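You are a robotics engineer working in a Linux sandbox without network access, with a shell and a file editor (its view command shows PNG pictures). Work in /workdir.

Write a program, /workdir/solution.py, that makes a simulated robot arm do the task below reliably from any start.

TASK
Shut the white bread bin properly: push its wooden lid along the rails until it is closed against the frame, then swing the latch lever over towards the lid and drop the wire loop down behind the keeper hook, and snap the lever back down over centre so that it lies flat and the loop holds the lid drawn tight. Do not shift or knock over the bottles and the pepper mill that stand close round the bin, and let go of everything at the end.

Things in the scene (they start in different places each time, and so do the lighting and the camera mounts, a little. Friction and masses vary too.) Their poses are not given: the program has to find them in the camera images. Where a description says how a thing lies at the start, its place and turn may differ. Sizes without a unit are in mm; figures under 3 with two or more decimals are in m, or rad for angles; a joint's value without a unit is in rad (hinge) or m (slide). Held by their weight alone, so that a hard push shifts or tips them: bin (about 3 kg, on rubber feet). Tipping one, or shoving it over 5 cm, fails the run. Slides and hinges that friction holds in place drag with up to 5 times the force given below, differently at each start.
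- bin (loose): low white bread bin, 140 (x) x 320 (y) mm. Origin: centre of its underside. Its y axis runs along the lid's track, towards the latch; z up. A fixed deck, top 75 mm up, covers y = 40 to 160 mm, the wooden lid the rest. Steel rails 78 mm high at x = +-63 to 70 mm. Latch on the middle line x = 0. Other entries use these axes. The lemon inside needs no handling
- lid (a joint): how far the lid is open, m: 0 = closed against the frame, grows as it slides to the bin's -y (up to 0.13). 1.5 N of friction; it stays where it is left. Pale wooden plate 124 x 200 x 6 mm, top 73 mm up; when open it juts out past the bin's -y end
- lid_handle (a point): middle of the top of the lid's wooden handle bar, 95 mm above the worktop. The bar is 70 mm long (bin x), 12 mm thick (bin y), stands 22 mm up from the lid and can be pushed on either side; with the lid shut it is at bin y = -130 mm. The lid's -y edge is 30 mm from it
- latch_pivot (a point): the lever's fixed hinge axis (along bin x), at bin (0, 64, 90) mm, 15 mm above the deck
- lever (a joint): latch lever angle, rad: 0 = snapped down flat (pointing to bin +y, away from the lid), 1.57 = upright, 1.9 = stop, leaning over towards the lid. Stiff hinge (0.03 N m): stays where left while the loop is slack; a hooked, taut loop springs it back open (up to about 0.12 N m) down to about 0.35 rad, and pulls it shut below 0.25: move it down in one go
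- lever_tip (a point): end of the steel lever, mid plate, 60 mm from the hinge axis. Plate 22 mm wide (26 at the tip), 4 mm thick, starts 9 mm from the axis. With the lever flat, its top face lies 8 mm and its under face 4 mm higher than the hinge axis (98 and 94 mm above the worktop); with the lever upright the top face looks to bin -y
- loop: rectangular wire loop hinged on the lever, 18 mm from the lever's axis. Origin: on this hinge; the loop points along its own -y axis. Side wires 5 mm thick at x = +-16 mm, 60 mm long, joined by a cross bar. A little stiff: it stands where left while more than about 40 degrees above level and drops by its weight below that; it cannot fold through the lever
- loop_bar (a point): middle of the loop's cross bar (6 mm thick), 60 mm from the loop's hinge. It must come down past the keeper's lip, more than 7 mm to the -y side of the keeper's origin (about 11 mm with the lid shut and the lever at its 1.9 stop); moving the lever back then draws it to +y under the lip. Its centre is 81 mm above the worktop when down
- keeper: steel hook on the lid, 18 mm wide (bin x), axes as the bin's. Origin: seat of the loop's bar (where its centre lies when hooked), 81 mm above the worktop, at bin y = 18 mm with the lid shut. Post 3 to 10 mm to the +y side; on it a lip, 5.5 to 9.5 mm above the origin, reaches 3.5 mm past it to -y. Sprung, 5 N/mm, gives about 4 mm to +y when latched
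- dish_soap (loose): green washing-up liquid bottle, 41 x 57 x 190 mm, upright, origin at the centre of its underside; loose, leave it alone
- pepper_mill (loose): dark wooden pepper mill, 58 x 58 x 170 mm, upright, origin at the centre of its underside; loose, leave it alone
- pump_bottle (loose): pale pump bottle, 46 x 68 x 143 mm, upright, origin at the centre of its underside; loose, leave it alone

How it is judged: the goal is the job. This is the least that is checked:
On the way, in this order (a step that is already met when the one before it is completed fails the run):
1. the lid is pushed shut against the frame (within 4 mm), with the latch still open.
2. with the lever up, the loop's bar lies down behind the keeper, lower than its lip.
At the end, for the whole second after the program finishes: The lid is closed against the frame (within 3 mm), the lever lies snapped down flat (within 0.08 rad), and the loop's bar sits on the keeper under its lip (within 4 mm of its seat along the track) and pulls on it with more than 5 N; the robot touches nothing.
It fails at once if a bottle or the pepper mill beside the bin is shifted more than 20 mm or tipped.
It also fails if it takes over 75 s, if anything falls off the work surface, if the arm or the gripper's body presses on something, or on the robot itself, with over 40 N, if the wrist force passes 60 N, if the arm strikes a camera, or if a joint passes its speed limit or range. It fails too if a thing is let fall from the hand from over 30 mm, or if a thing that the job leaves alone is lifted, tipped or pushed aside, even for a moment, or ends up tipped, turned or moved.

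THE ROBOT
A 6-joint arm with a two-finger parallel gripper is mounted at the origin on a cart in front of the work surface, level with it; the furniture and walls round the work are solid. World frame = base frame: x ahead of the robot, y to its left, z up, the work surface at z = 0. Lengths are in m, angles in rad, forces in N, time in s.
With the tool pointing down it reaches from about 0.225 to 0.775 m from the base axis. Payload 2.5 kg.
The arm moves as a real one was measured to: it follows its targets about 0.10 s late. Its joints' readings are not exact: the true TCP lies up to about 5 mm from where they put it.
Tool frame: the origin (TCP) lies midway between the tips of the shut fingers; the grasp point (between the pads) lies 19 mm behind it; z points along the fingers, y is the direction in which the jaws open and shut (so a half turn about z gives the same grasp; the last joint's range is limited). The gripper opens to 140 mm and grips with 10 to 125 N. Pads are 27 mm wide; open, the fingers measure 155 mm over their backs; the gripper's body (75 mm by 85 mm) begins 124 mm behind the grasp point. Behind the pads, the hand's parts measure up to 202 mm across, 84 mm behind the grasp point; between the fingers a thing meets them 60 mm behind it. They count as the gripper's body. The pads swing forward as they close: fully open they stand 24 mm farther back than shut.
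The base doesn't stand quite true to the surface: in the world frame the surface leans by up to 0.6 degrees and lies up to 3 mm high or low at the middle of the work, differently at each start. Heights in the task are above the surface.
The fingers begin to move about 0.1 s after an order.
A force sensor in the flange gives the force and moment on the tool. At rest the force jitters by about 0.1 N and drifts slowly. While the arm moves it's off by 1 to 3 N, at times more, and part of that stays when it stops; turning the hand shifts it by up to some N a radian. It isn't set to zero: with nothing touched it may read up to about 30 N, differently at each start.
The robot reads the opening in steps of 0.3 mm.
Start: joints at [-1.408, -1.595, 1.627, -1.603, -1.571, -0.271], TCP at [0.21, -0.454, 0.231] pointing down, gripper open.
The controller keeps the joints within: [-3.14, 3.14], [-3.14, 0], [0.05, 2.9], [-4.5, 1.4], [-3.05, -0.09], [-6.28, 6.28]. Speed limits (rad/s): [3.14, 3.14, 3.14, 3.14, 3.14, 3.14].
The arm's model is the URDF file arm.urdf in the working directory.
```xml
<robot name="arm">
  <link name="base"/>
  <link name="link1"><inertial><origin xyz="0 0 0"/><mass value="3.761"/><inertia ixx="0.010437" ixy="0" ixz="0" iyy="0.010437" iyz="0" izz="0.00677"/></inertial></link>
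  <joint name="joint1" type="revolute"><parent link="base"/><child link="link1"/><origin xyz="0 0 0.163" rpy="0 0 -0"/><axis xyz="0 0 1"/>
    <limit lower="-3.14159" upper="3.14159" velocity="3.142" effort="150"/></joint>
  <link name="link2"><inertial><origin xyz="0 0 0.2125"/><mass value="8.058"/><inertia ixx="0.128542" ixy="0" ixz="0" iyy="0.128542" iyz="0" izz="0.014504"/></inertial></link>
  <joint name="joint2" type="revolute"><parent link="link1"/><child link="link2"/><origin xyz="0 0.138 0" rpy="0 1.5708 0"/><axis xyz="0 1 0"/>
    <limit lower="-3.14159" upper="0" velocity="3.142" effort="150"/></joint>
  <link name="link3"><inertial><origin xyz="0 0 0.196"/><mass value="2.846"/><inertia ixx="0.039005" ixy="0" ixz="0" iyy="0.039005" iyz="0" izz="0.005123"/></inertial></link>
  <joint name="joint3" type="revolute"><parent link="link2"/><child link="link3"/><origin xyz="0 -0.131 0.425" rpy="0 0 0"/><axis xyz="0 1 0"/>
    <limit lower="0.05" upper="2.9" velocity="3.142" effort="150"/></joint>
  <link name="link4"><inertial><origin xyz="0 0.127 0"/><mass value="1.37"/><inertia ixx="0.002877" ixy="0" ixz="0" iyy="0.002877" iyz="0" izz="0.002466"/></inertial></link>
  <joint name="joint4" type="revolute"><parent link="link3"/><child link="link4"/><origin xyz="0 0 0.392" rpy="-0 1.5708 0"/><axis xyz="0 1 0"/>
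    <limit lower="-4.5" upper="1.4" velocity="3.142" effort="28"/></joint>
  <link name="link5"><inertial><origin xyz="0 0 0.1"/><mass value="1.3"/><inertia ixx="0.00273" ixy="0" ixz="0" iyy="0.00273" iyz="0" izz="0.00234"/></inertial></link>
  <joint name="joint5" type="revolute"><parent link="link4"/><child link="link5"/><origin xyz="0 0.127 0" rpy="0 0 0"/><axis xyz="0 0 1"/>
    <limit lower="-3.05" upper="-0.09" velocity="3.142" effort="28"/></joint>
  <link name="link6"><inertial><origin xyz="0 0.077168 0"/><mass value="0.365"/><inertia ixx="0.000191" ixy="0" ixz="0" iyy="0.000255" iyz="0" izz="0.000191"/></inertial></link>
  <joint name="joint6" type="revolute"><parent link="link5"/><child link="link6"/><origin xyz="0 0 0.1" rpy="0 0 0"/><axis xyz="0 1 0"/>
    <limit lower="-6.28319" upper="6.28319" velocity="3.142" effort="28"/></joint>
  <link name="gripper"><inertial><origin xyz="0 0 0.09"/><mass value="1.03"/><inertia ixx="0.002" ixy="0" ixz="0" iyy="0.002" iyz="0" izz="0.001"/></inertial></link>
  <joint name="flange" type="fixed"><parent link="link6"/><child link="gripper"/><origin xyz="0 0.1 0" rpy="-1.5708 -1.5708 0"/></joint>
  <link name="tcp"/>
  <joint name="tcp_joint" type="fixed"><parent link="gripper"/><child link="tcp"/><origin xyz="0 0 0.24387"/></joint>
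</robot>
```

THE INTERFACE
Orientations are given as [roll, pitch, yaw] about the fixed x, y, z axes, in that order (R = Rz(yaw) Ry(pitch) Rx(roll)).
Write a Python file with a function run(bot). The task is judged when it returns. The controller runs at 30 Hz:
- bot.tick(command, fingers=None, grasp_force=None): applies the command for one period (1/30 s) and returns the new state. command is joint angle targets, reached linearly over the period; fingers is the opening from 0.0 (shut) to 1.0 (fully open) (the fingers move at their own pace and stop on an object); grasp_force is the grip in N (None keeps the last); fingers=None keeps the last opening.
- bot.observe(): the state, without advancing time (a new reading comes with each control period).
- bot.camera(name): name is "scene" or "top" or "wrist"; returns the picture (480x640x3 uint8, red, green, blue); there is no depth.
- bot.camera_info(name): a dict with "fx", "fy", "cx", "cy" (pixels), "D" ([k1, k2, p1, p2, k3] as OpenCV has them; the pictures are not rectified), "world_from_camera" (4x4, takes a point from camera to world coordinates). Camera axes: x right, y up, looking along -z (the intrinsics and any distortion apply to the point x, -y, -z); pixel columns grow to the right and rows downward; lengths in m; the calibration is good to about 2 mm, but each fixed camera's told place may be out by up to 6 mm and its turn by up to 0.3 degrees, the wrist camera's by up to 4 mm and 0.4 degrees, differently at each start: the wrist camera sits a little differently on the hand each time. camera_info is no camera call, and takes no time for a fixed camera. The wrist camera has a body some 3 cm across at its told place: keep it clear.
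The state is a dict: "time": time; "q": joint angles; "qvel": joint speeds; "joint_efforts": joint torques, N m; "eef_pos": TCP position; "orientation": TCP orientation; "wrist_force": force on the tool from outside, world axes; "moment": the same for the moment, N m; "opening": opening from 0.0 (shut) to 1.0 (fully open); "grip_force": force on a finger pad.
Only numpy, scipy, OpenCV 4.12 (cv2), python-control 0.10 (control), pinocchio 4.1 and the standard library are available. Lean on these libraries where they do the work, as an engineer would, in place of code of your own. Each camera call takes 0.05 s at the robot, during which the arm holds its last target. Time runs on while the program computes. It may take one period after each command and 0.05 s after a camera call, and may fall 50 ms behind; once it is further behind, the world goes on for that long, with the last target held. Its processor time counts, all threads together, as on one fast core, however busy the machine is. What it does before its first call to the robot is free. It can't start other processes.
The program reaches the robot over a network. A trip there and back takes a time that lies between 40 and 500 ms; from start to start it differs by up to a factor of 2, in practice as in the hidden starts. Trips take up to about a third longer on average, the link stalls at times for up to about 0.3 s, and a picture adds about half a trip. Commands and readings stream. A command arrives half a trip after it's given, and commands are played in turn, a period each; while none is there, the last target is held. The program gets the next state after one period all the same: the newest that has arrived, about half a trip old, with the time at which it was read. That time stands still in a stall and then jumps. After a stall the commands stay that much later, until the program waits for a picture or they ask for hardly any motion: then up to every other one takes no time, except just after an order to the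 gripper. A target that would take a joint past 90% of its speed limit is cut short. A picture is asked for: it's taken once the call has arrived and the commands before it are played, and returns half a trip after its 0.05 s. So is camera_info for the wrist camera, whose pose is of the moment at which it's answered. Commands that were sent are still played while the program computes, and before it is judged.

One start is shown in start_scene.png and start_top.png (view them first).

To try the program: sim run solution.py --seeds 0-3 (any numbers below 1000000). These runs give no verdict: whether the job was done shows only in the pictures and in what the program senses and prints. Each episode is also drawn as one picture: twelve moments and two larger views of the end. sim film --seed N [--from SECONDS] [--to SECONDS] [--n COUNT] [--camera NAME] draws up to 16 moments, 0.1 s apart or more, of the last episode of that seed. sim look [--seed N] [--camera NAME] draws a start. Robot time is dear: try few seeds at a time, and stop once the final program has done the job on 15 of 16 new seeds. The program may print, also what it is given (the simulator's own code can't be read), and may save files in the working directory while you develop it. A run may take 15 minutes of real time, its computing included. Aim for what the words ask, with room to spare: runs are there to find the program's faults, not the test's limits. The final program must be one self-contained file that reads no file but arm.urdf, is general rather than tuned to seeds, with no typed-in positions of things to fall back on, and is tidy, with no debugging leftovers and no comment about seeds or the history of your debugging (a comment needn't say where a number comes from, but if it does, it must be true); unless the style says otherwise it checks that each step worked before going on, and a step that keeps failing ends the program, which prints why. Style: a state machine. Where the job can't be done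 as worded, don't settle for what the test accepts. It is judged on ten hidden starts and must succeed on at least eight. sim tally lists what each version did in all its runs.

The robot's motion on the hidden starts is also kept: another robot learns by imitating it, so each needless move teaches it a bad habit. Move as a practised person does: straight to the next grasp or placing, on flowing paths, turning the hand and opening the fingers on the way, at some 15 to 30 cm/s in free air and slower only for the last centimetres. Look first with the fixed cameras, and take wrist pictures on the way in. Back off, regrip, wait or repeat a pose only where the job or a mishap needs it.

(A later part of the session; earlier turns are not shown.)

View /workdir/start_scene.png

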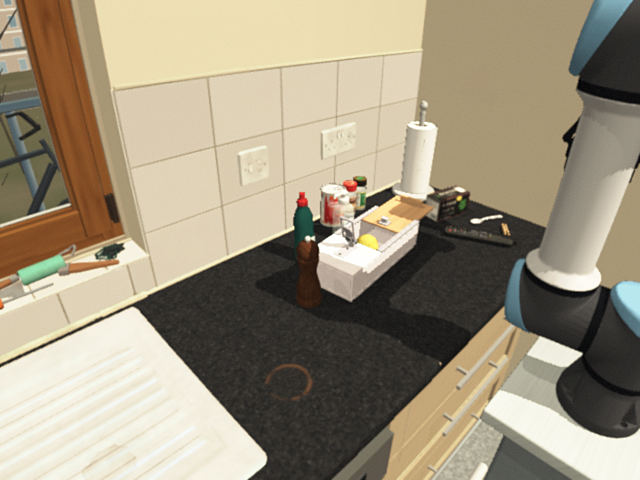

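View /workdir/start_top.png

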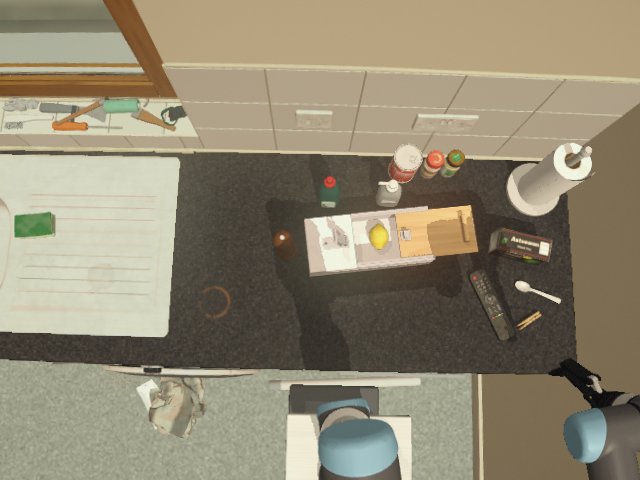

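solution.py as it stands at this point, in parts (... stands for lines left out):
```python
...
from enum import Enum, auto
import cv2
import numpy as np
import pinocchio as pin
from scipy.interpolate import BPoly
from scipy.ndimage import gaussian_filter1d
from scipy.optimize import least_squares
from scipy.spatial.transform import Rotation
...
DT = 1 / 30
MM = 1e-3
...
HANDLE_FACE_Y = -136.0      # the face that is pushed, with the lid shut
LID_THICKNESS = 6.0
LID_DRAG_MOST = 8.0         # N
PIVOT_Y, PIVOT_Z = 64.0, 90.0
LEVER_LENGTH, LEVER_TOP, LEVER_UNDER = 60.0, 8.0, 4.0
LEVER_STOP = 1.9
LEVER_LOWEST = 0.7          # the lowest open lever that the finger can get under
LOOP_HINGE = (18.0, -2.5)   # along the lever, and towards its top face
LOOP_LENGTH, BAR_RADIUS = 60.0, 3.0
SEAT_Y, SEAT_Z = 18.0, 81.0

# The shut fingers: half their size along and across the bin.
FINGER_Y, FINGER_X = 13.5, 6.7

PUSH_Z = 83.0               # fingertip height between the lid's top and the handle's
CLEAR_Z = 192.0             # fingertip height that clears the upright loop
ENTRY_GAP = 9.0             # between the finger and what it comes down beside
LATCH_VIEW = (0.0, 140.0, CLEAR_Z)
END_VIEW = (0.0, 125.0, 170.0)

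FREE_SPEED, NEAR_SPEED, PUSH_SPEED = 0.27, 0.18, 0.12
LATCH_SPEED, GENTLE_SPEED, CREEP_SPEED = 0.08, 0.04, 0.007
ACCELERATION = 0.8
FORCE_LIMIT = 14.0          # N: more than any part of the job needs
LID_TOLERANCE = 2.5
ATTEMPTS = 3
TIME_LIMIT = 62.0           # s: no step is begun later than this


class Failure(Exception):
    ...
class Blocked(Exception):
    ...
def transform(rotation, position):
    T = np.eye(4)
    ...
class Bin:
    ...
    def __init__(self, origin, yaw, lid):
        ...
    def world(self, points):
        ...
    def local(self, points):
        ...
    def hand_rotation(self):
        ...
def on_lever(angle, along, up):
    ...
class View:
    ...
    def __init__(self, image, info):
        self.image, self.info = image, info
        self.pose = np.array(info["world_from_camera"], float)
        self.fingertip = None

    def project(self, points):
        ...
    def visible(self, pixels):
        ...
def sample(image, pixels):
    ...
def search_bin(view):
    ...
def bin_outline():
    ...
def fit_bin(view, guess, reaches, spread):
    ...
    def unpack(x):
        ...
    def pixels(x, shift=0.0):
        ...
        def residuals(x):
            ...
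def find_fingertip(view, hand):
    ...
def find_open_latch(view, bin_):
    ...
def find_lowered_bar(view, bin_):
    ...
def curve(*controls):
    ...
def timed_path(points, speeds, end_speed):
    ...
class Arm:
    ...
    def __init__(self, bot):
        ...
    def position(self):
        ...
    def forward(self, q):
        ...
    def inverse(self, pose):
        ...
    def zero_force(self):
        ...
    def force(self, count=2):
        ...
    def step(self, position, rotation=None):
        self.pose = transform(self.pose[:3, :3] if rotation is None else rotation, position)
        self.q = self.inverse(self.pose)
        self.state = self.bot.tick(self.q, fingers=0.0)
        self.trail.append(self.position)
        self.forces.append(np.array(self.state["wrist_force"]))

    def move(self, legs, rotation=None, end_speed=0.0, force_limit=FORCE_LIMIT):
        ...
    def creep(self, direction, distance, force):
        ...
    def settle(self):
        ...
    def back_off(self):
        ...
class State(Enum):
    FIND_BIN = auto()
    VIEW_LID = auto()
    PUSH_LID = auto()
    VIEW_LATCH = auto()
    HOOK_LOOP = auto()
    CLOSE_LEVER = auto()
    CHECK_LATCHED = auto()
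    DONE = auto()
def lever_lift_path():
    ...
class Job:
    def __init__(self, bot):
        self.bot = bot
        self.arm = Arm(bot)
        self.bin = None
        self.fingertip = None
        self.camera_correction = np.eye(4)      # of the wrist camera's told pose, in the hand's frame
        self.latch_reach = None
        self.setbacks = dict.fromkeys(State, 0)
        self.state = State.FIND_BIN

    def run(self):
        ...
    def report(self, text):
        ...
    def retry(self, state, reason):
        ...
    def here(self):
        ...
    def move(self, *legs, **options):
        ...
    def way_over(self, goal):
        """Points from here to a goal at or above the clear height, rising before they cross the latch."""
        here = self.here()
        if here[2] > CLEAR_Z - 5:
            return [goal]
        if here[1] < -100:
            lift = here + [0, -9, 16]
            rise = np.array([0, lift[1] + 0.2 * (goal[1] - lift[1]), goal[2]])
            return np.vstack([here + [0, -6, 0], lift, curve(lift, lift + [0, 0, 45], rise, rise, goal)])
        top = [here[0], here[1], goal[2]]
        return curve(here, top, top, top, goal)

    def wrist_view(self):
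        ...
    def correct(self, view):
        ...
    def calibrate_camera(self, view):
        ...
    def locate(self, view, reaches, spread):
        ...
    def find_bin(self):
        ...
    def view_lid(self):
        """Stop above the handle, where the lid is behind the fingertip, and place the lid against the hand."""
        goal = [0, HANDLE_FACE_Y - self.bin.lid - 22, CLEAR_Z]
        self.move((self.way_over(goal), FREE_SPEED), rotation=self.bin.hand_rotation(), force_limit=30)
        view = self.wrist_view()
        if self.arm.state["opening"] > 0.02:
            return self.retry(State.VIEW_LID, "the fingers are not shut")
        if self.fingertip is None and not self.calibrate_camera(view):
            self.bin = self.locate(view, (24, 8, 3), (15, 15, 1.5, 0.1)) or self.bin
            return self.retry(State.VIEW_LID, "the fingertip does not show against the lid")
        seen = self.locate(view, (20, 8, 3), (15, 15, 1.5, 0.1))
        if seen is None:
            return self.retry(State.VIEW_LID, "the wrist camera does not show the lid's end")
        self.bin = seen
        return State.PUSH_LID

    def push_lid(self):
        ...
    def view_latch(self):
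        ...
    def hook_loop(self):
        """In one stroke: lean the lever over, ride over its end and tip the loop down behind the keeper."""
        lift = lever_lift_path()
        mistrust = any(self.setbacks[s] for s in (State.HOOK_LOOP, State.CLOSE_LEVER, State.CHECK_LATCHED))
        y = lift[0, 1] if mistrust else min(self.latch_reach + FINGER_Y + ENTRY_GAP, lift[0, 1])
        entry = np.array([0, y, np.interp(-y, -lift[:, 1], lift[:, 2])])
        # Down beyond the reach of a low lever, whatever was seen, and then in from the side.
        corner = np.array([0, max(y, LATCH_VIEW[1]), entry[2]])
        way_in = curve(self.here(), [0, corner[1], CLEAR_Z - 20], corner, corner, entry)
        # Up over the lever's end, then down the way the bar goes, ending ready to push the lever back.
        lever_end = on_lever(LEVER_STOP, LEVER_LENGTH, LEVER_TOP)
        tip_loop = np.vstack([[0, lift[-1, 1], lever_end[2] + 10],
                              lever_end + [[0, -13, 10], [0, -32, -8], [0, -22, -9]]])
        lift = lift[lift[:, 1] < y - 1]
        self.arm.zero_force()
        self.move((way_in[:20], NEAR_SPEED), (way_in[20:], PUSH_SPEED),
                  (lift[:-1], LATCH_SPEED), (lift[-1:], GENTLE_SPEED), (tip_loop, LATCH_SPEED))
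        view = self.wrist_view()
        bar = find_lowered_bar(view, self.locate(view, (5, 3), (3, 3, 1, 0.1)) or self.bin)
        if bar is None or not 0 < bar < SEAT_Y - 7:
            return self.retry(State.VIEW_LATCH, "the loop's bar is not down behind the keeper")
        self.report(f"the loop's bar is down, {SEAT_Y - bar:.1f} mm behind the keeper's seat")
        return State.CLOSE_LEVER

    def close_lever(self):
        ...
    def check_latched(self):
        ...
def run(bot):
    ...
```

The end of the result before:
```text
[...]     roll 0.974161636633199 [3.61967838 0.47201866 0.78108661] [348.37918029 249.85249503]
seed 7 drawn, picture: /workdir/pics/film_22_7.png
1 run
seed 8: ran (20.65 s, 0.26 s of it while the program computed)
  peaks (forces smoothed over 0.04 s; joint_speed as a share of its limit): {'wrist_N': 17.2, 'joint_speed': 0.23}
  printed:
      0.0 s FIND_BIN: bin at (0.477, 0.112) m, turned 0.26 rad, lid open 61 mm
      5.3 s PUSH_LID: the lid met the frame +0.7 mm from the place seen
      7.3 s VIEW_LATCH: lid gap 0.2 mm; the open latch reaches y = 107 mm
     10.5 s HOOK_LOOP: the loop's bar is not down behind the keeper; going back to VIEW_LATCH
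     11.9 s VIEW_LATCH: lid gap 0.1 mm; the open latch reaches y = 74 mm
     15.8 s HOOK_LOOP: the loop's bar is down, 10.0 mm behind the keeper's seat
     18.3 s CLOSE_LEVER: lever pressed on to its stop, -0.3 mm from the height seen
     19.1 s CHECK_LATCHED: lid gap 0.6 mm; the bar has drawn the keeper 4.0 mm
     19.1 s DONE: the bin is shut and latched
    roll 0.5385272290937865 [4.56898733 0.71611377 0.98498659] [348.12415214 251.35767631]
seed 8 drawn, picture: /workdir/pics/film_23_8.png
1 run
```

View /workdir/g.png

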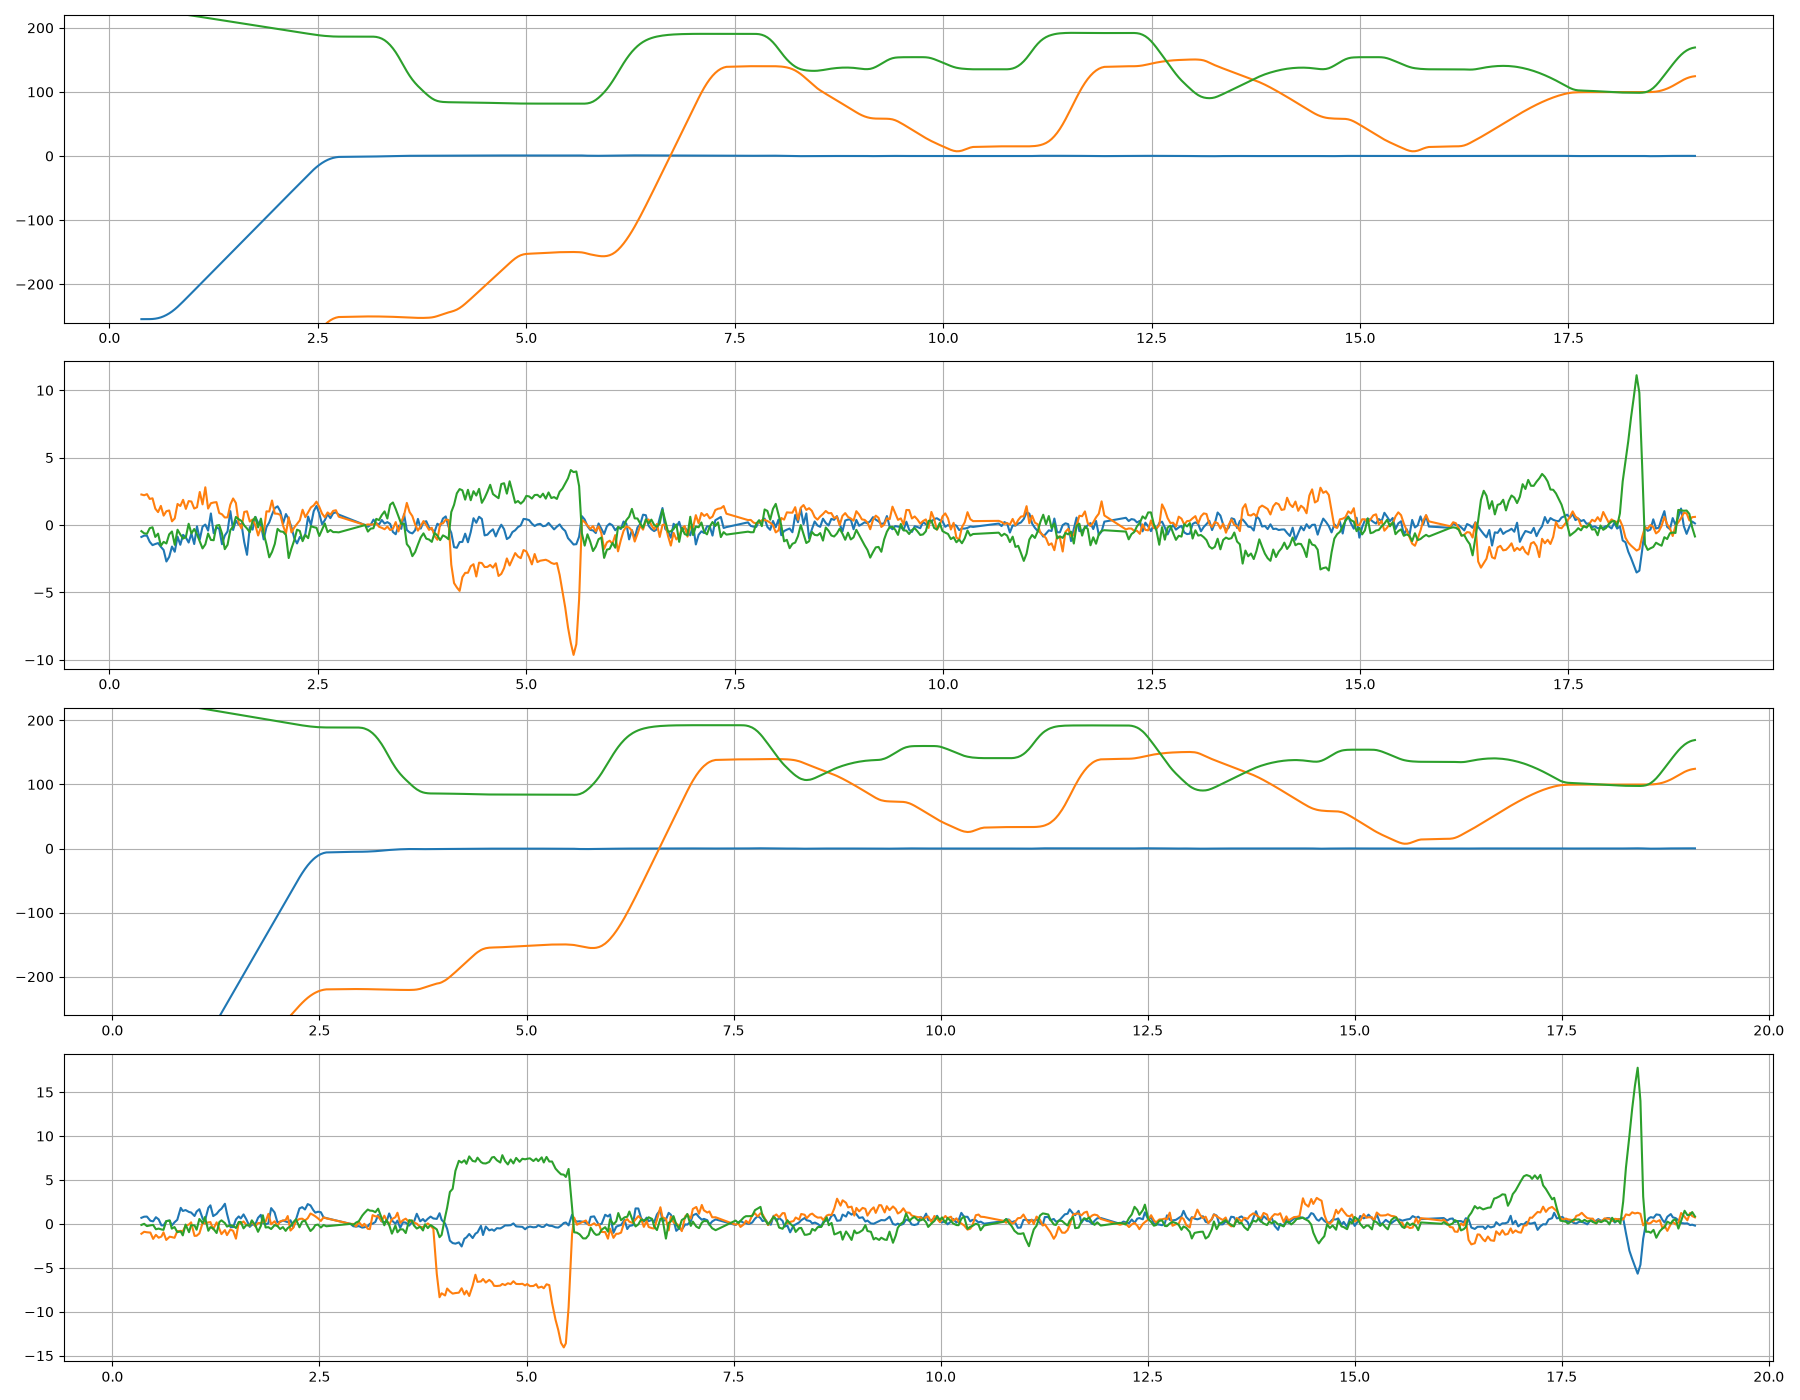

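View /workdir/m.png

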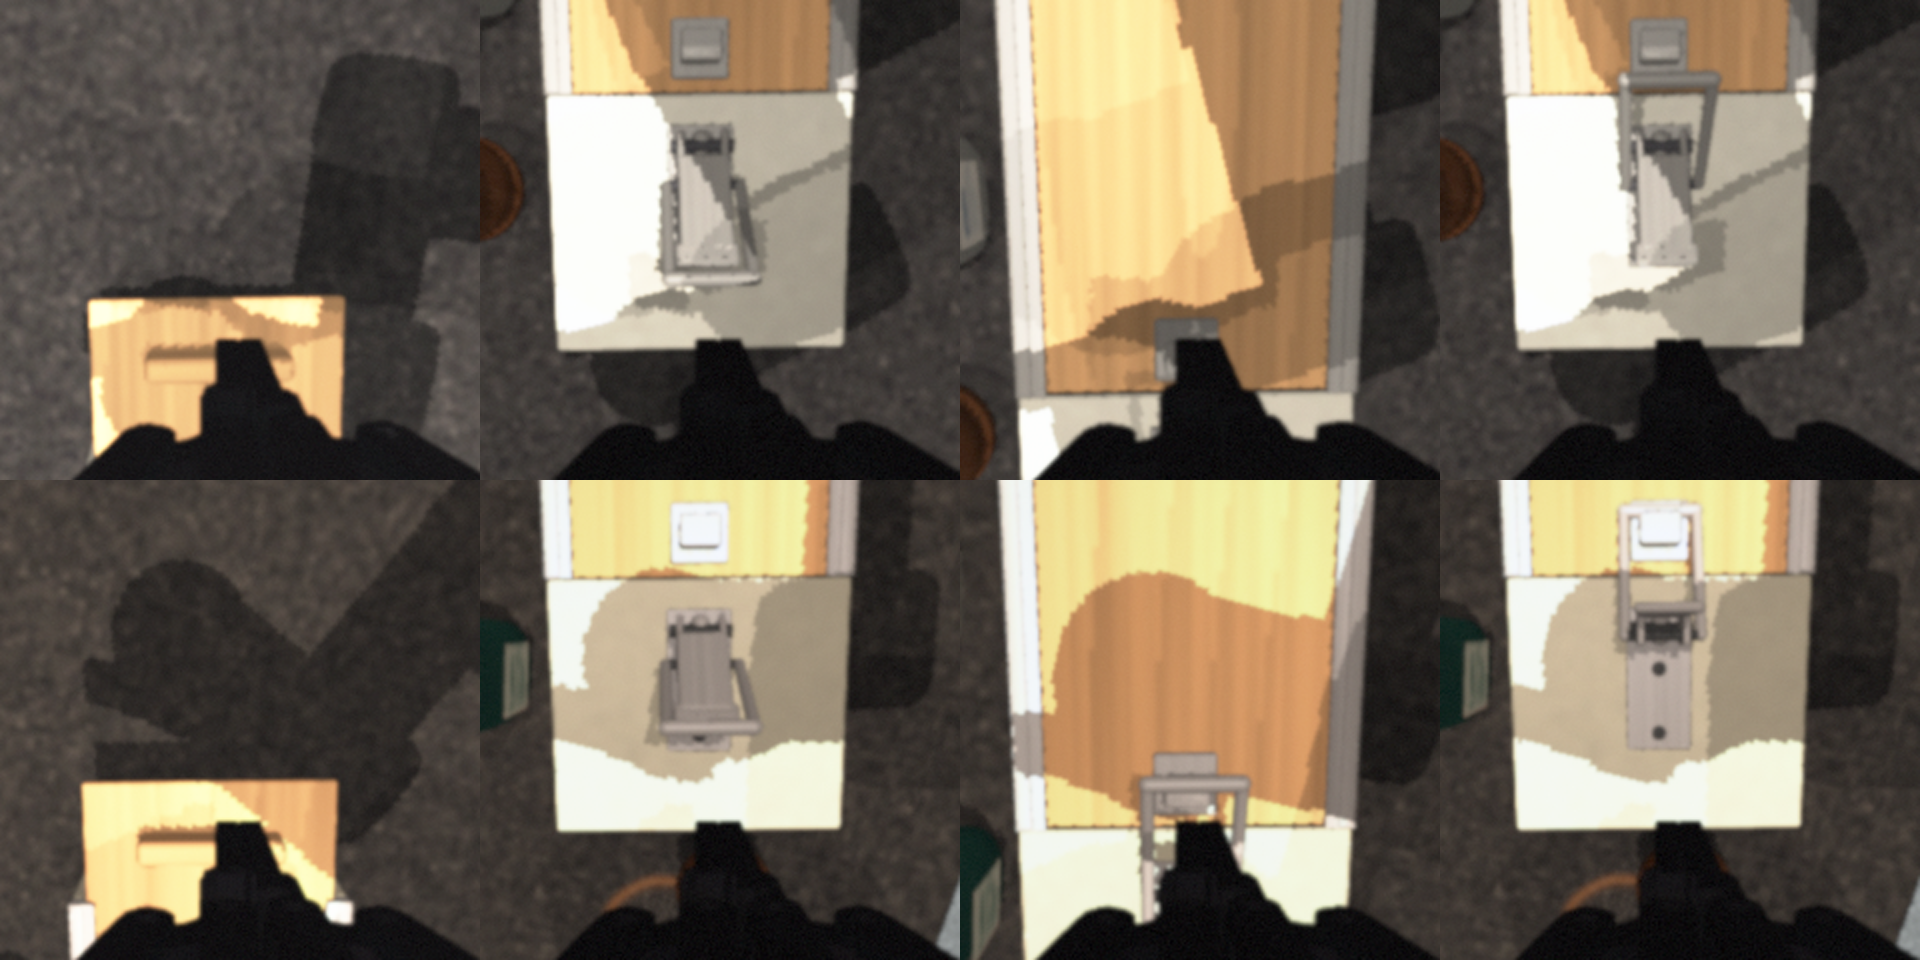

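```bash
cd /workdir; python3 - <<'E'
s=open('solution.py').read()
def rep(a,b):
    global s
    assert s.count(a)==1,a
    s=s.replace(a,b)
rep("self.bot.tick(self.q, fingers=0.0)","self.bot.tick(self.q, fingers=0.0 if self.state[\"opening\"] > SHUT else None)")
rep('["opening"] > 0.02','["opening"] > SHUT')
rep("FINGER_Y, FINGER_X = 13.5, 6.7\n","FINGER_Y, FINGER_X = 13.5, 6.7\nSHUT = 0.02                 # the largest opening that counts as shut\n")
rep('''        self.fingertip = None
        self.camera_correction''','''        self.fingertip = None                   # its pixel in the wrist pictures
        self.camera_correction''')
rep('''        mistrust = any(self.setbacks[s] for s in (State.HOOK_LOOP, State.CLOSE_LEVER, State.CHECK_LATCHED))
        y = lift[0, 1] if mistrust else min(self.latch_reach + FINGER_Y + ENTRY_GAP, lift[0, 1])
''','''        y = lift[0, 1]
        if not self.setbacks[State.HOOK_LOOP] + self.setbacks[State.CLOSE_LEVER]:   # else sweep the whole range
            y = min(y, self.latch_reach + FINGER_Y + ENTRY_GAP)
''')
rep('''# N: more than any part of the job needs''','''# N: more than moving the lever or the loop needs''')
rep('''        if here[1] < -100:
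''','''        if here[1] < HANDLE_FACE_Y:     # behind the handle: ease off it before rising
''')
open('solution.py','w').write(s)
E
sed -n '/^class State/,$p' solution.py; awk 'length>120' solution.py; sim run solution.py --seeds 100-103
```

```text
class State(Enum):
    FIND_BIN = auto()
    VIEW_LID = auto()
    PUSH_LID = auto()
    VIEW_LATCH = auto()
    HOOK_LOOP = auto()
    CLOSE_LEVER = auto()
    CHECK_LATCHED = auto()
    DONE = auto()


def lever_lift_path():
    """Fingertip path that swings an open lever up to its stop from any angle; y falls all the way.

    It starts steeply, as a low loop or lever pushed level would wedge against the finger. Then the
    finger's side carries the lever's end to upright, and its lower edge leans the lever over.
    """
    reach = on_lever(LEVER_LOWEST, LOOP_HINGE[0] + LOOP_LENGTH, LOOP_HINGE[1])[1] + BAR_RADIUS
    run_up = [[0, reach + ENTRY_GAP, PIVOT_Z], [0, reach, PIVOT_Z]]
    rising = on_lever(np.linspace(0.85, np.pi / 2, 14), LEVER_LENGTH, LEVER_UNDER) - [0, 0, 12]
    leaning = on_lever(np.linspace(np.pi / 2, LEVER_STOP, 6)[1:], LEVER_LENGTH - 12, LEVER_UNDER)
    return np.vstack([run_up, rising, leaning]) + [0, FINGER_Y, 0]


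class Job:
    def __init__(self, bot):
        self.bot = bot
        self.arm = Arm(bot)
        self.bin = None
        self.fingertip = None                   # its pixel in the wrist pictures
        self.camera_correction = np.eye(4)      # of the wrist camera's told pose, in the hand's frame
        self.latch_reach = None
        self.setbacks = dict.fromkeys(State, 0)
        self.state = State.FIND_BIN

    def run(self):
        steps = {State.FIND_BIN: self.find_bin, State.VIEW_LID: self.view_lid, State.PUSH_LID: self.push_lid,
                 State.VIEW_LATCH: self.view_latch, State.HOOK_LOOP: self.hook_loop,
                 State.CLOSE_LEVER: self.close_lever, State.CHECK_LATCHED: self.check_latched}
        after_block = {State.PUSH_LID: State.VIEW_LID, State.HOOK_LOOP: State.VIEW_LATCH,
                       State.CLOSE_LEVER: State.VIEW_LATCH}
        while self.state is not State.DONE:
            if self.arm.state["time"] > TIME_LIMIT:
                raise Failure("out of time")
            try:
                self.state = steps[self.state]()
            except Blocked as block:
                self.arm.back_off()
                self.state = self.retry(after_block.get(self.state, self.state), block)

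    def report(self, text):
        print(f"{self.arm.state['time']:5.1f} s {self.state.name}: {text}")

    def retry(self, state, reason):
        """Note that the present step failed and go on with `state`, unless it has failed too often."""
        self.setbacks[self.state] += 1
        if self.setbacks[self.state] >= ATTEMPTS:
            raise Failure(f"failed {ATTEMPTS} times; last, {reason}")
        self.report(f"{reason}; going back to {state.name}")
        return state

    def here(self):
        return self.bin.local(self.arm.position)

    def move(self, *legs, **options):
        self.arm.move([(self.bin.world(points), speed) for points, speed in legs], **options)

    def way_over(self, goal):
        """Points from here to a goal at or above the clear height, rising before they cross the latch."""
        here = self.here()
        if here[2] > CLEAR_Z - 5:
            return [goal]
        if here[1] < HANDLE_FACE_Y:     # behind the handle: ease off it before rising
            lift = here + [0, -9, 16]
            rise = np.array([0, lift[1] + 0.2 * (goal[1] - lift[1]), goal[2]])
            return np.vstack([here + [0, -6, 0], lift, curve(lift, lift + [0, 0, 45], rise, rise, goal)])
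        top = [here[0], here[1], goal[2]]
        return curve(here, top, top, top, goal)

    def wrist_view(self):
        self.arm.settle()
        view = View(self.bot.camera("wrist"), self.bot.camera_info("wrist"))
        self.correct(view)
        return view

    def correct(self, view):
        hand = self.arm.pose
        view.pose = hand @ self.camera_correction @ np.linalg.inv(hand) @ view.pose
        view.fingertip = self.fingertip

    def calibrate_camera(self, view):
        """Correct the wrist camera's place by the fingertip, and its roll by the bin's known direction."""
        hand = self.arm.forward(self.bot.observe()["q"])
        score, fingertip, offset = find_fingertip(view, hand)
        if score < 0.8:
            return False
        view.fingertip = self.fingertip = fingertip
        seen, share = fit_bin(view, self.bin, (24, 8, 3), (15, 15, 1.5, 2, 0.1))
        roll = np.clip(seen.yaw - self.bin.yaw, -0.03, 0.03) if share > 0.5 else 0.0
        turn = Rotation.from_euler("z", roll).as_matrix()
        tip = np.array([FINGER_Y * MM, 0, 0])
        self.camera_correction = transform(turn, turn @ (hand[:3, :3].T @ offset - tip) + tip)
        self.correct(view)
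        return True

    def locate(self, view, reaches, spread):
        """The bin as a wrist picture shows it, or None. `spread` is the doubt in x, y, z and lid."""
        seen, share = fit_bin(view, self.bin, reaches, np.insert(np.array(spread, float), 3, 1.0))
        return seen if share > 0.5 else None

    def find_bin(self):
        view = View(self.bot.camera("top"), self.bot.camera_info("top"))
        score, guess = search_bin(view)
        self.bin, share = fit_bin(view, guess, (25, 12, 6), (30, 30, 0.05, 10, 50))
        if score < 0.55 or share < 0.55:
            return self.retry(State.FIND_BIN, "the overhead camera does not show the bin")
        self.report(f"bin at ({self.bin.origin[0]:.3f}, {self.bin.origin[1]:.3f}) m, "
                    f"turned {self.bin.yaw:.2f} rad, lid open {self.bin.lid:.0f} mm")
        return State.VIEW_LID

    def view_lid(self):
        """Stop above the handle, where the lid is behind the fingertip, and place the lid against the hand."""
        goal = [0, HANDLE_FACE_Y - self.bin.lid - 22, CLEAR_Z]
        self.move((self.way_over(goal), FREE_SPEED), rotation=self.bin.hand_rotation(), force_limit=30)
        view = self.wrist_view()
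        if self.arm.state["opening"] > SHUT:
            return self.retry(State.VIEW_LID, "the fingers are not shut")
        if self.fingertip is None and not self.calibrate_camera(view):
            self.bin = self.locate(view, (24, 8, 3), (15, 15, 1.5, 0.1)) or self.bin
            return self.retry(State.VIEW_LID, "the fingertip does not show against the lid")
        seen = self.locate(view, (20, 8, 3), (15, 15, 1.5, 0.1))
        if seen is None:
            return self.retry(State.VIEW_LID, "the wrist camera does not show the lid's end")
        self.bin = seen
        return State.PUSH_LID

    def push_lid(self):
        """Come down behind the handle and push until the frame stops the lid.

        The push slopes down a little, so that the finger's friction holds the bin on to the worktop. As a
        bin that slips gives no rise in force, the push also ends a little past the place seen.
        """
        shut = HANDLE_FACE_Y - FINGER_Y
        touch = shut - self.bin.lid
        z = PUSH_Z + 2.5
        above, behind = [0, touch - ENTRY_GAP, z + 25], [0, touch - ENTRY_GAP, z]
        self.arm.zero_force()
        self.move((above, FREE_SPEED),
                  (curve(above, behind, behind, [0, touch - 3, z]), PUSH_SPEED),
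                  ([0, min(touch + 3, shut - 3), z - 0.3], GENTLE_SPEED),
                  ([0, shut - 2.5, PUSH_Z], PUSH_SPEED), end_speed=CREEP_SPEED, force_limit=18)
        forward = self.bin.axes @ [0, np.cos(0.05), -np.sin(0.05)]
        drag = -np.median((np.array(self.arm.forces[-10:]) - self.arm.bias) @ forward)
        if self.bin.lid < 25:       # too short a push to have felt the drag
            drag = LID_DRAG_MOST
        stop = self.arm.creep(forward, 8 * MM, max(drag + 2, 4.5))
        self.report("the frame was not felt" if stop is None else
                    f"the lid met the frame {self.bin.local(stop)[1] - shut:+.1f} mm from the place seen")
        self.bin.lid = 0.0
        return State.VIEW_LATCH

    def view_latch(self):
        """From above the latch: check that the lid is shut, and see how the lever and the loop stand."""
        self.move((self.way_over(LATCH_VIEW), FREE_SPEED), force_limit=25)
        view = self.wrist_view()
        seen = self.locate(view, (14, 7, 3), (15, 15, 8, 10))
        if seen is None:
            return self.retry(State.VIEW_LATCH, "the wrist camera does not show the deck")
        if seen.lid > LID_TOLERANCE:
            self.bin = seen
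            return self.retry(State.VIEW_LID, f"the lid is still {seen.lid:.1f} mm open")
        # The lid's edge places the latch better than the deck's glaring far edge does.
        self.bin = Bin(seen.world([0, -max(seen.lid, -1.0), 0]), seen.yaw, 0.0)
        self.latch_reach = find_open_latch(view, self.bin)
        self.report(f"lid gap {seen.lid:.1f} mm; the open latch reaches y = {self.latch_reach:.0f} mm")
        return State.HOOK_LOOP

    def hook_loop(self):
        """In one stroke: lean the lever over, ride over its end and tip the loop down behind the keeper."""
        lift = lever_lift_path()
        y = lift[0, 1]
        if not self.setbacks[State.HOOK_LOOP] + self.setbacks[State.CLOSE_LEVER]:   # else sweep the whole range
            y = min(y, self.latch_reach + FINGER_Y + ENTRY_GAP)
        entry = np.array([0, y, np.interp(-y, -lift[:, 1], lift[:, 2])])
        # Down beyond the reach of a low lever, whatever was seen, and then in from the side.
        corner = np.array([0, max(y, LATCH_VIEW[1]), entry[2]])
        way_in = curve(self.here(), [0, corner[1], CLEAR_Z - 20], corner, corner, entry)
        # Up over the lever's end, then down the way the bar goes, ending ready to push the lever back.
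        lever_end = on_lever(LEVER_STOP, LEVER_LENGTH, LEVER_TOP)
        tip_loop = np.vstack([[0, lift[-1, 1], lever_end[2] + 10],
                              lever_end + [[0, -13, 10], [0, -32, -8], [0, -22, -9]]])
        lift = lift[lift[:, 1] < y - 1]
        self.arm.zero_force()
        self.move((way_in[:20], NEAR_SPEED), (way_in[20:], PUSH_SPEED),
                  (lift[:-1], LATCH_SPEED), (lift[-1:], GENTLE_SPEED), (tip_loop, LATCH_SPEED))
        view = self.wrist_view()
        bar = find_lowered_bar(view, self.locate(view, (5, 3), (3, 3, 1, 0.1)) or self.bin)
        if bar is None or not 0 < bar < SEAT_Y - 7:
            return self.retry(State.VIEW_LATCH, "the loop's bar is not down behind the keeper")
        self.report(f"the loop's bar is down, {SEAT_Y - bar:.1f} mm behind the keeper's seat")
        return State.CLOSE_LEVER

    def close_lever(self):
        """Carry the lever back and down along its arc in one go, press it on to its stop and lift clear."""
        radius = LEVER_LENGTH - 10
        by_end = on_lever(np.array([1.9, 1.8, 1.7]), LEVER_LENGTH, LEVER_TOP) - [0, 0, 10]
        by_face = on_lever(np.linspace(np.pi / 2, 0.08, 24), radius, LEVER_TOP)
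        self.arm.zero_force()
        self.move((np.vstack([by_end, by_face]) - [0, FINGER_Y, 0], LATCH_SPEED), end_speed=CREEP_SPEED)
        stop = self.arm.creep(np.array([0, 0, -1.0]), 12 * MM, 6.0)
        if stop is None:
            return self.retry(State.VIEW_LATCH, "the finger did not find the lever under it")
        height = self.bin.local(stop)[2] - PIVOT_Z - LEVER_TOP
        if height > 7:
            return self.retry(State.VIEW_LATCH, f"the lever stopped {height:.0f} mm short of flat")
        self.report(f"lever pressed on to its stop, {height:+.1f} mm from the height seen")
        here = self.here()
        self.move((curve(here, here + [0, 0, 40], END_VIEW), NEAR_SPEED), force_limit=np.inf)
        return State.CHECK_LATCHED

    def check_latched(self):
        """See that the bar sits on the keeper and that the lid is shut."""
        view = self.wrist_view()
        seen = self.locate(view, (6, 3), (5, 5, 2, 10))
        bar = None if seen is None else find_lowered_bar(view, seen)
        if bar is None or not SEAT_Y + 1 < bar < SEAT_Y + 8 or seen.lid > LID_TOLERANCE:
            return self.retry(State.CHECK_LATCHED, "the picture does not show the lid held shut by the loop")
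        self.report(f"lid gap {seen.lid:.1f} mm; the bar has drawn the keeper {bar - SEAT_Y:.1f} mm")
        return State.DONE


def run(bot):
    job = Job(bot)
    try:
        job.run()
        job.report("the bin is shut and latched")
    except Failure as failure:
        job.report(f"giving up: {failure}")
        if job.bin is not None and job.here()[2] < CLEAR_Z - 30:
            job.move((job.here() + [0, 0, 60], PUSH_SPEED), force_limit=np.inf)
seed 100: ran (15.84 s, 0.31 s of it while the program computed)
  peaks (forces smoothed over 0.04 s; joint_speed as a share of its limit): {'wrist_N': 13.19, 'joint_speed': 0.41}
  printed:
      0.0 s FIND_BIN: bin at (0.582, 0.061) m, turned -0.41 rad, lid open 118 mm
      5.5 s PUSH_LID: the lid met the frame +1.2 mm from the place seen
      7.5 s VIEW_LATCH: lid gap 0.8 mm; the open latch reaches y = 108 mm
     11.1 s HOOK_LOOP: the loop's bar is down, 10.0 mm behind the keeper's seat
     13.5 s CLOSE_LEVER: lever pressed on to its stop, +0.8 mm from the height seen
     14.3 s CHECK_LATCHED: lid gap 0.6 mm; the bar has drawn the keeper 3.8 mm
     14.3 s DONE: the bin is shut and latched
seed 101: ran (16.24 s, 0.31 s of it while the program computed)
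  peaks (forces smoothed over 0.04 s; joint_speed as a share of its limit): {'wrist_N': 13.44, 'joint_speed': 0.25}
  printed:
      0.0 s FIND_BIN: bin at (0.586, 0.056) m, turned 0.08 rad, lid open 75 mm
      5.8 s PUSH_LID: the lid met the frame +2.0 mm from the place seen
      7.7 s VIEW_LATCH: lid gap 0.3 mm; the open latch reaches y = 122 mm
     11.5 s HOOK_LOOP: the loop's bar is down, 10.0 mm behind the keeper's seat
     13.9 s CLOSE_LEVER: lever pressed on to its stop, +0.0 mm from the height seen
     14.7 s CHECK_LATCHED: lid gap 0.3 mm; the bar has drawn the keeper 4.2 mm
     14.7 s DONE: the bin is shut and latched
seed 102: ran (15.81 s, 0.32 s of it while the program computed)
  peaks (forces smoothed over 0.04 s; joint_speed as a share of its limit): {'wrist_N': 18.57, 'joint_speed': 0.33}
  printed:
      0.0 s FIND_BIN: bin at (0.507, 0.209) m, turned -0.18 rad, lid open 94 mm
      5.5 s PUSH_LID: the lid met the frame -1.2 mm from the place seen
      7.5 s VIEW_LATCH: lid gap 0.7 mm; the open latch reaches y = 124 mm
     11.4 s HOOK_LOOP: the loop's bar is down, 11.8 mm behind the keeper's seat
     13.4 s CLOSE_LEVER: lever pressed on to its stop, +3.4 mm from the height seen
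     14.2 s CHECK_LATCHED: lid gap 0.8 mm; the bar has drawn the keeper 3.2 mm
     14.2 s DONE: the bin is shut and latched
seed 103: ran (15.57 s, 0.31 s of it while the program computed)
  peaks (forces smoothed over 0.04 s; joint_speed as a share of its limit): {'wrist_N': 14.75, 'joint_speed': 0.19}
  printed:
      0.0 s FIND_BIN: bin at (0.530, 0.017) m, turned 0.32 rad, lid open 108 mm
      5.7 s PUSH_LID: the lid met the frame +1.9 mm from the place seen
      7.7 s VIEW_LATCH: lid gap 0.5 mm; the open latch reaches y = 106 mm
     11.1 s HOOK_LOOP: the loop's bar is down, 11.0 mm behind the keeper's seat
     13.3 s CLOSE_LEVER: lever pressed on to its stop, +1.7 mm from the height seen
     14.1 s CHECK_LATCHED: lid gap 0.5 mm; the bar has drawn the keeper 5.0 mm
     14.1 s DONE: the bin is shut and latched
seed 100 drawn, picture: /workdir/pics/film_27_100.png
seed 101 drawn, picture: /workdir/pics/film_27_101.png
seed 102 drawn, picture: /workdir/pics/film_27_102.png
seed 103 drawn, picture: /workdir/pics/film_27_103.png
4 run
```

View /workdir/pics/film_27_102.png

```bash
cd /workdir; sim film --seed 102 --from 7.6 --to 14 --n 16 --camera scene
```

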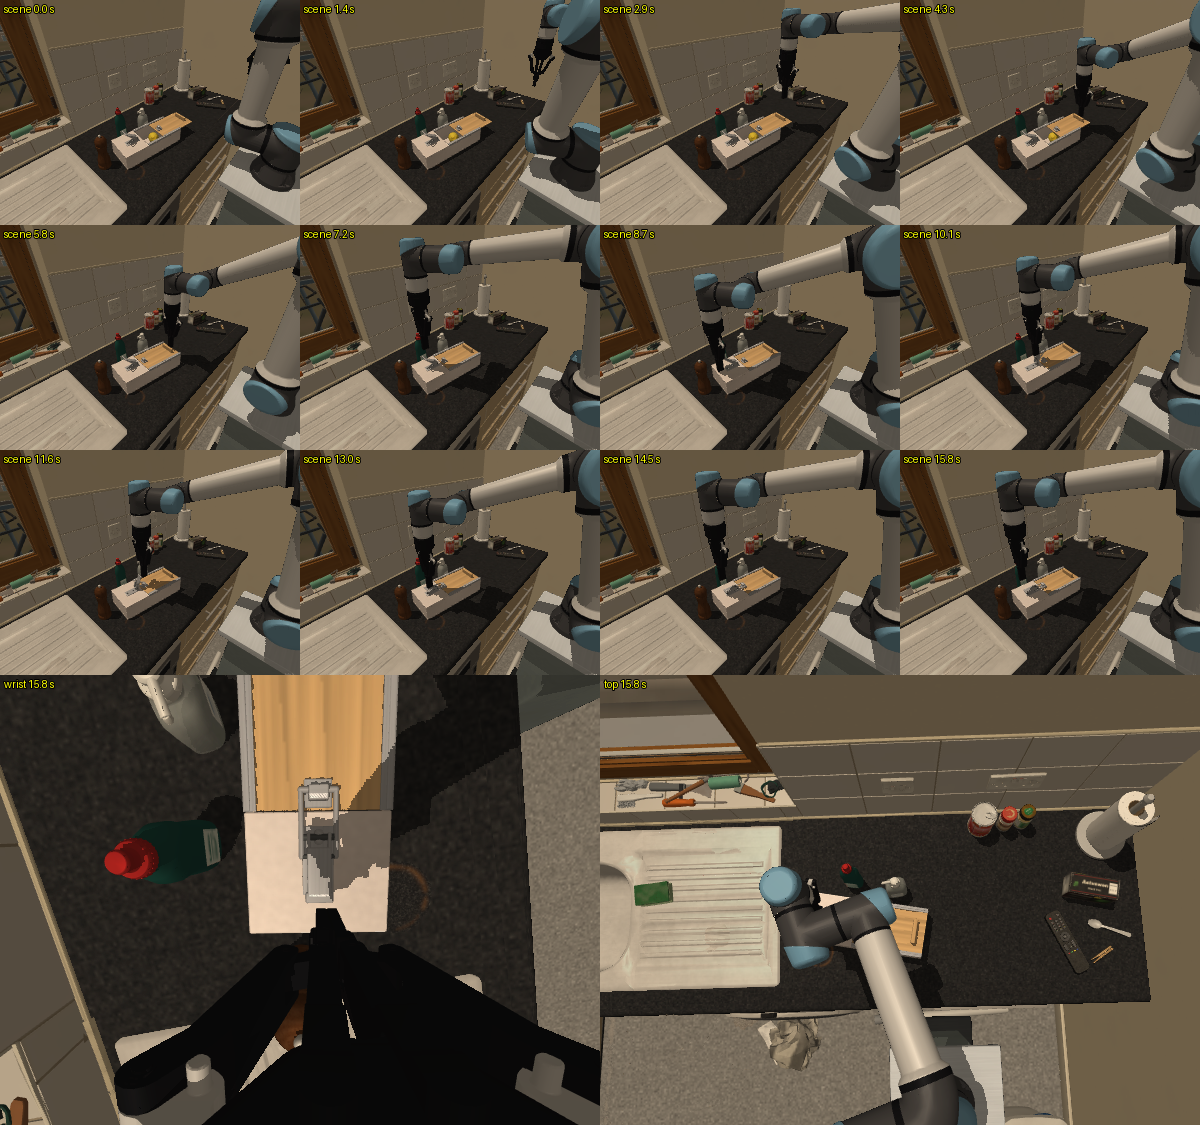

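```text
picture: /workdir/pics/part_0_102.png
```

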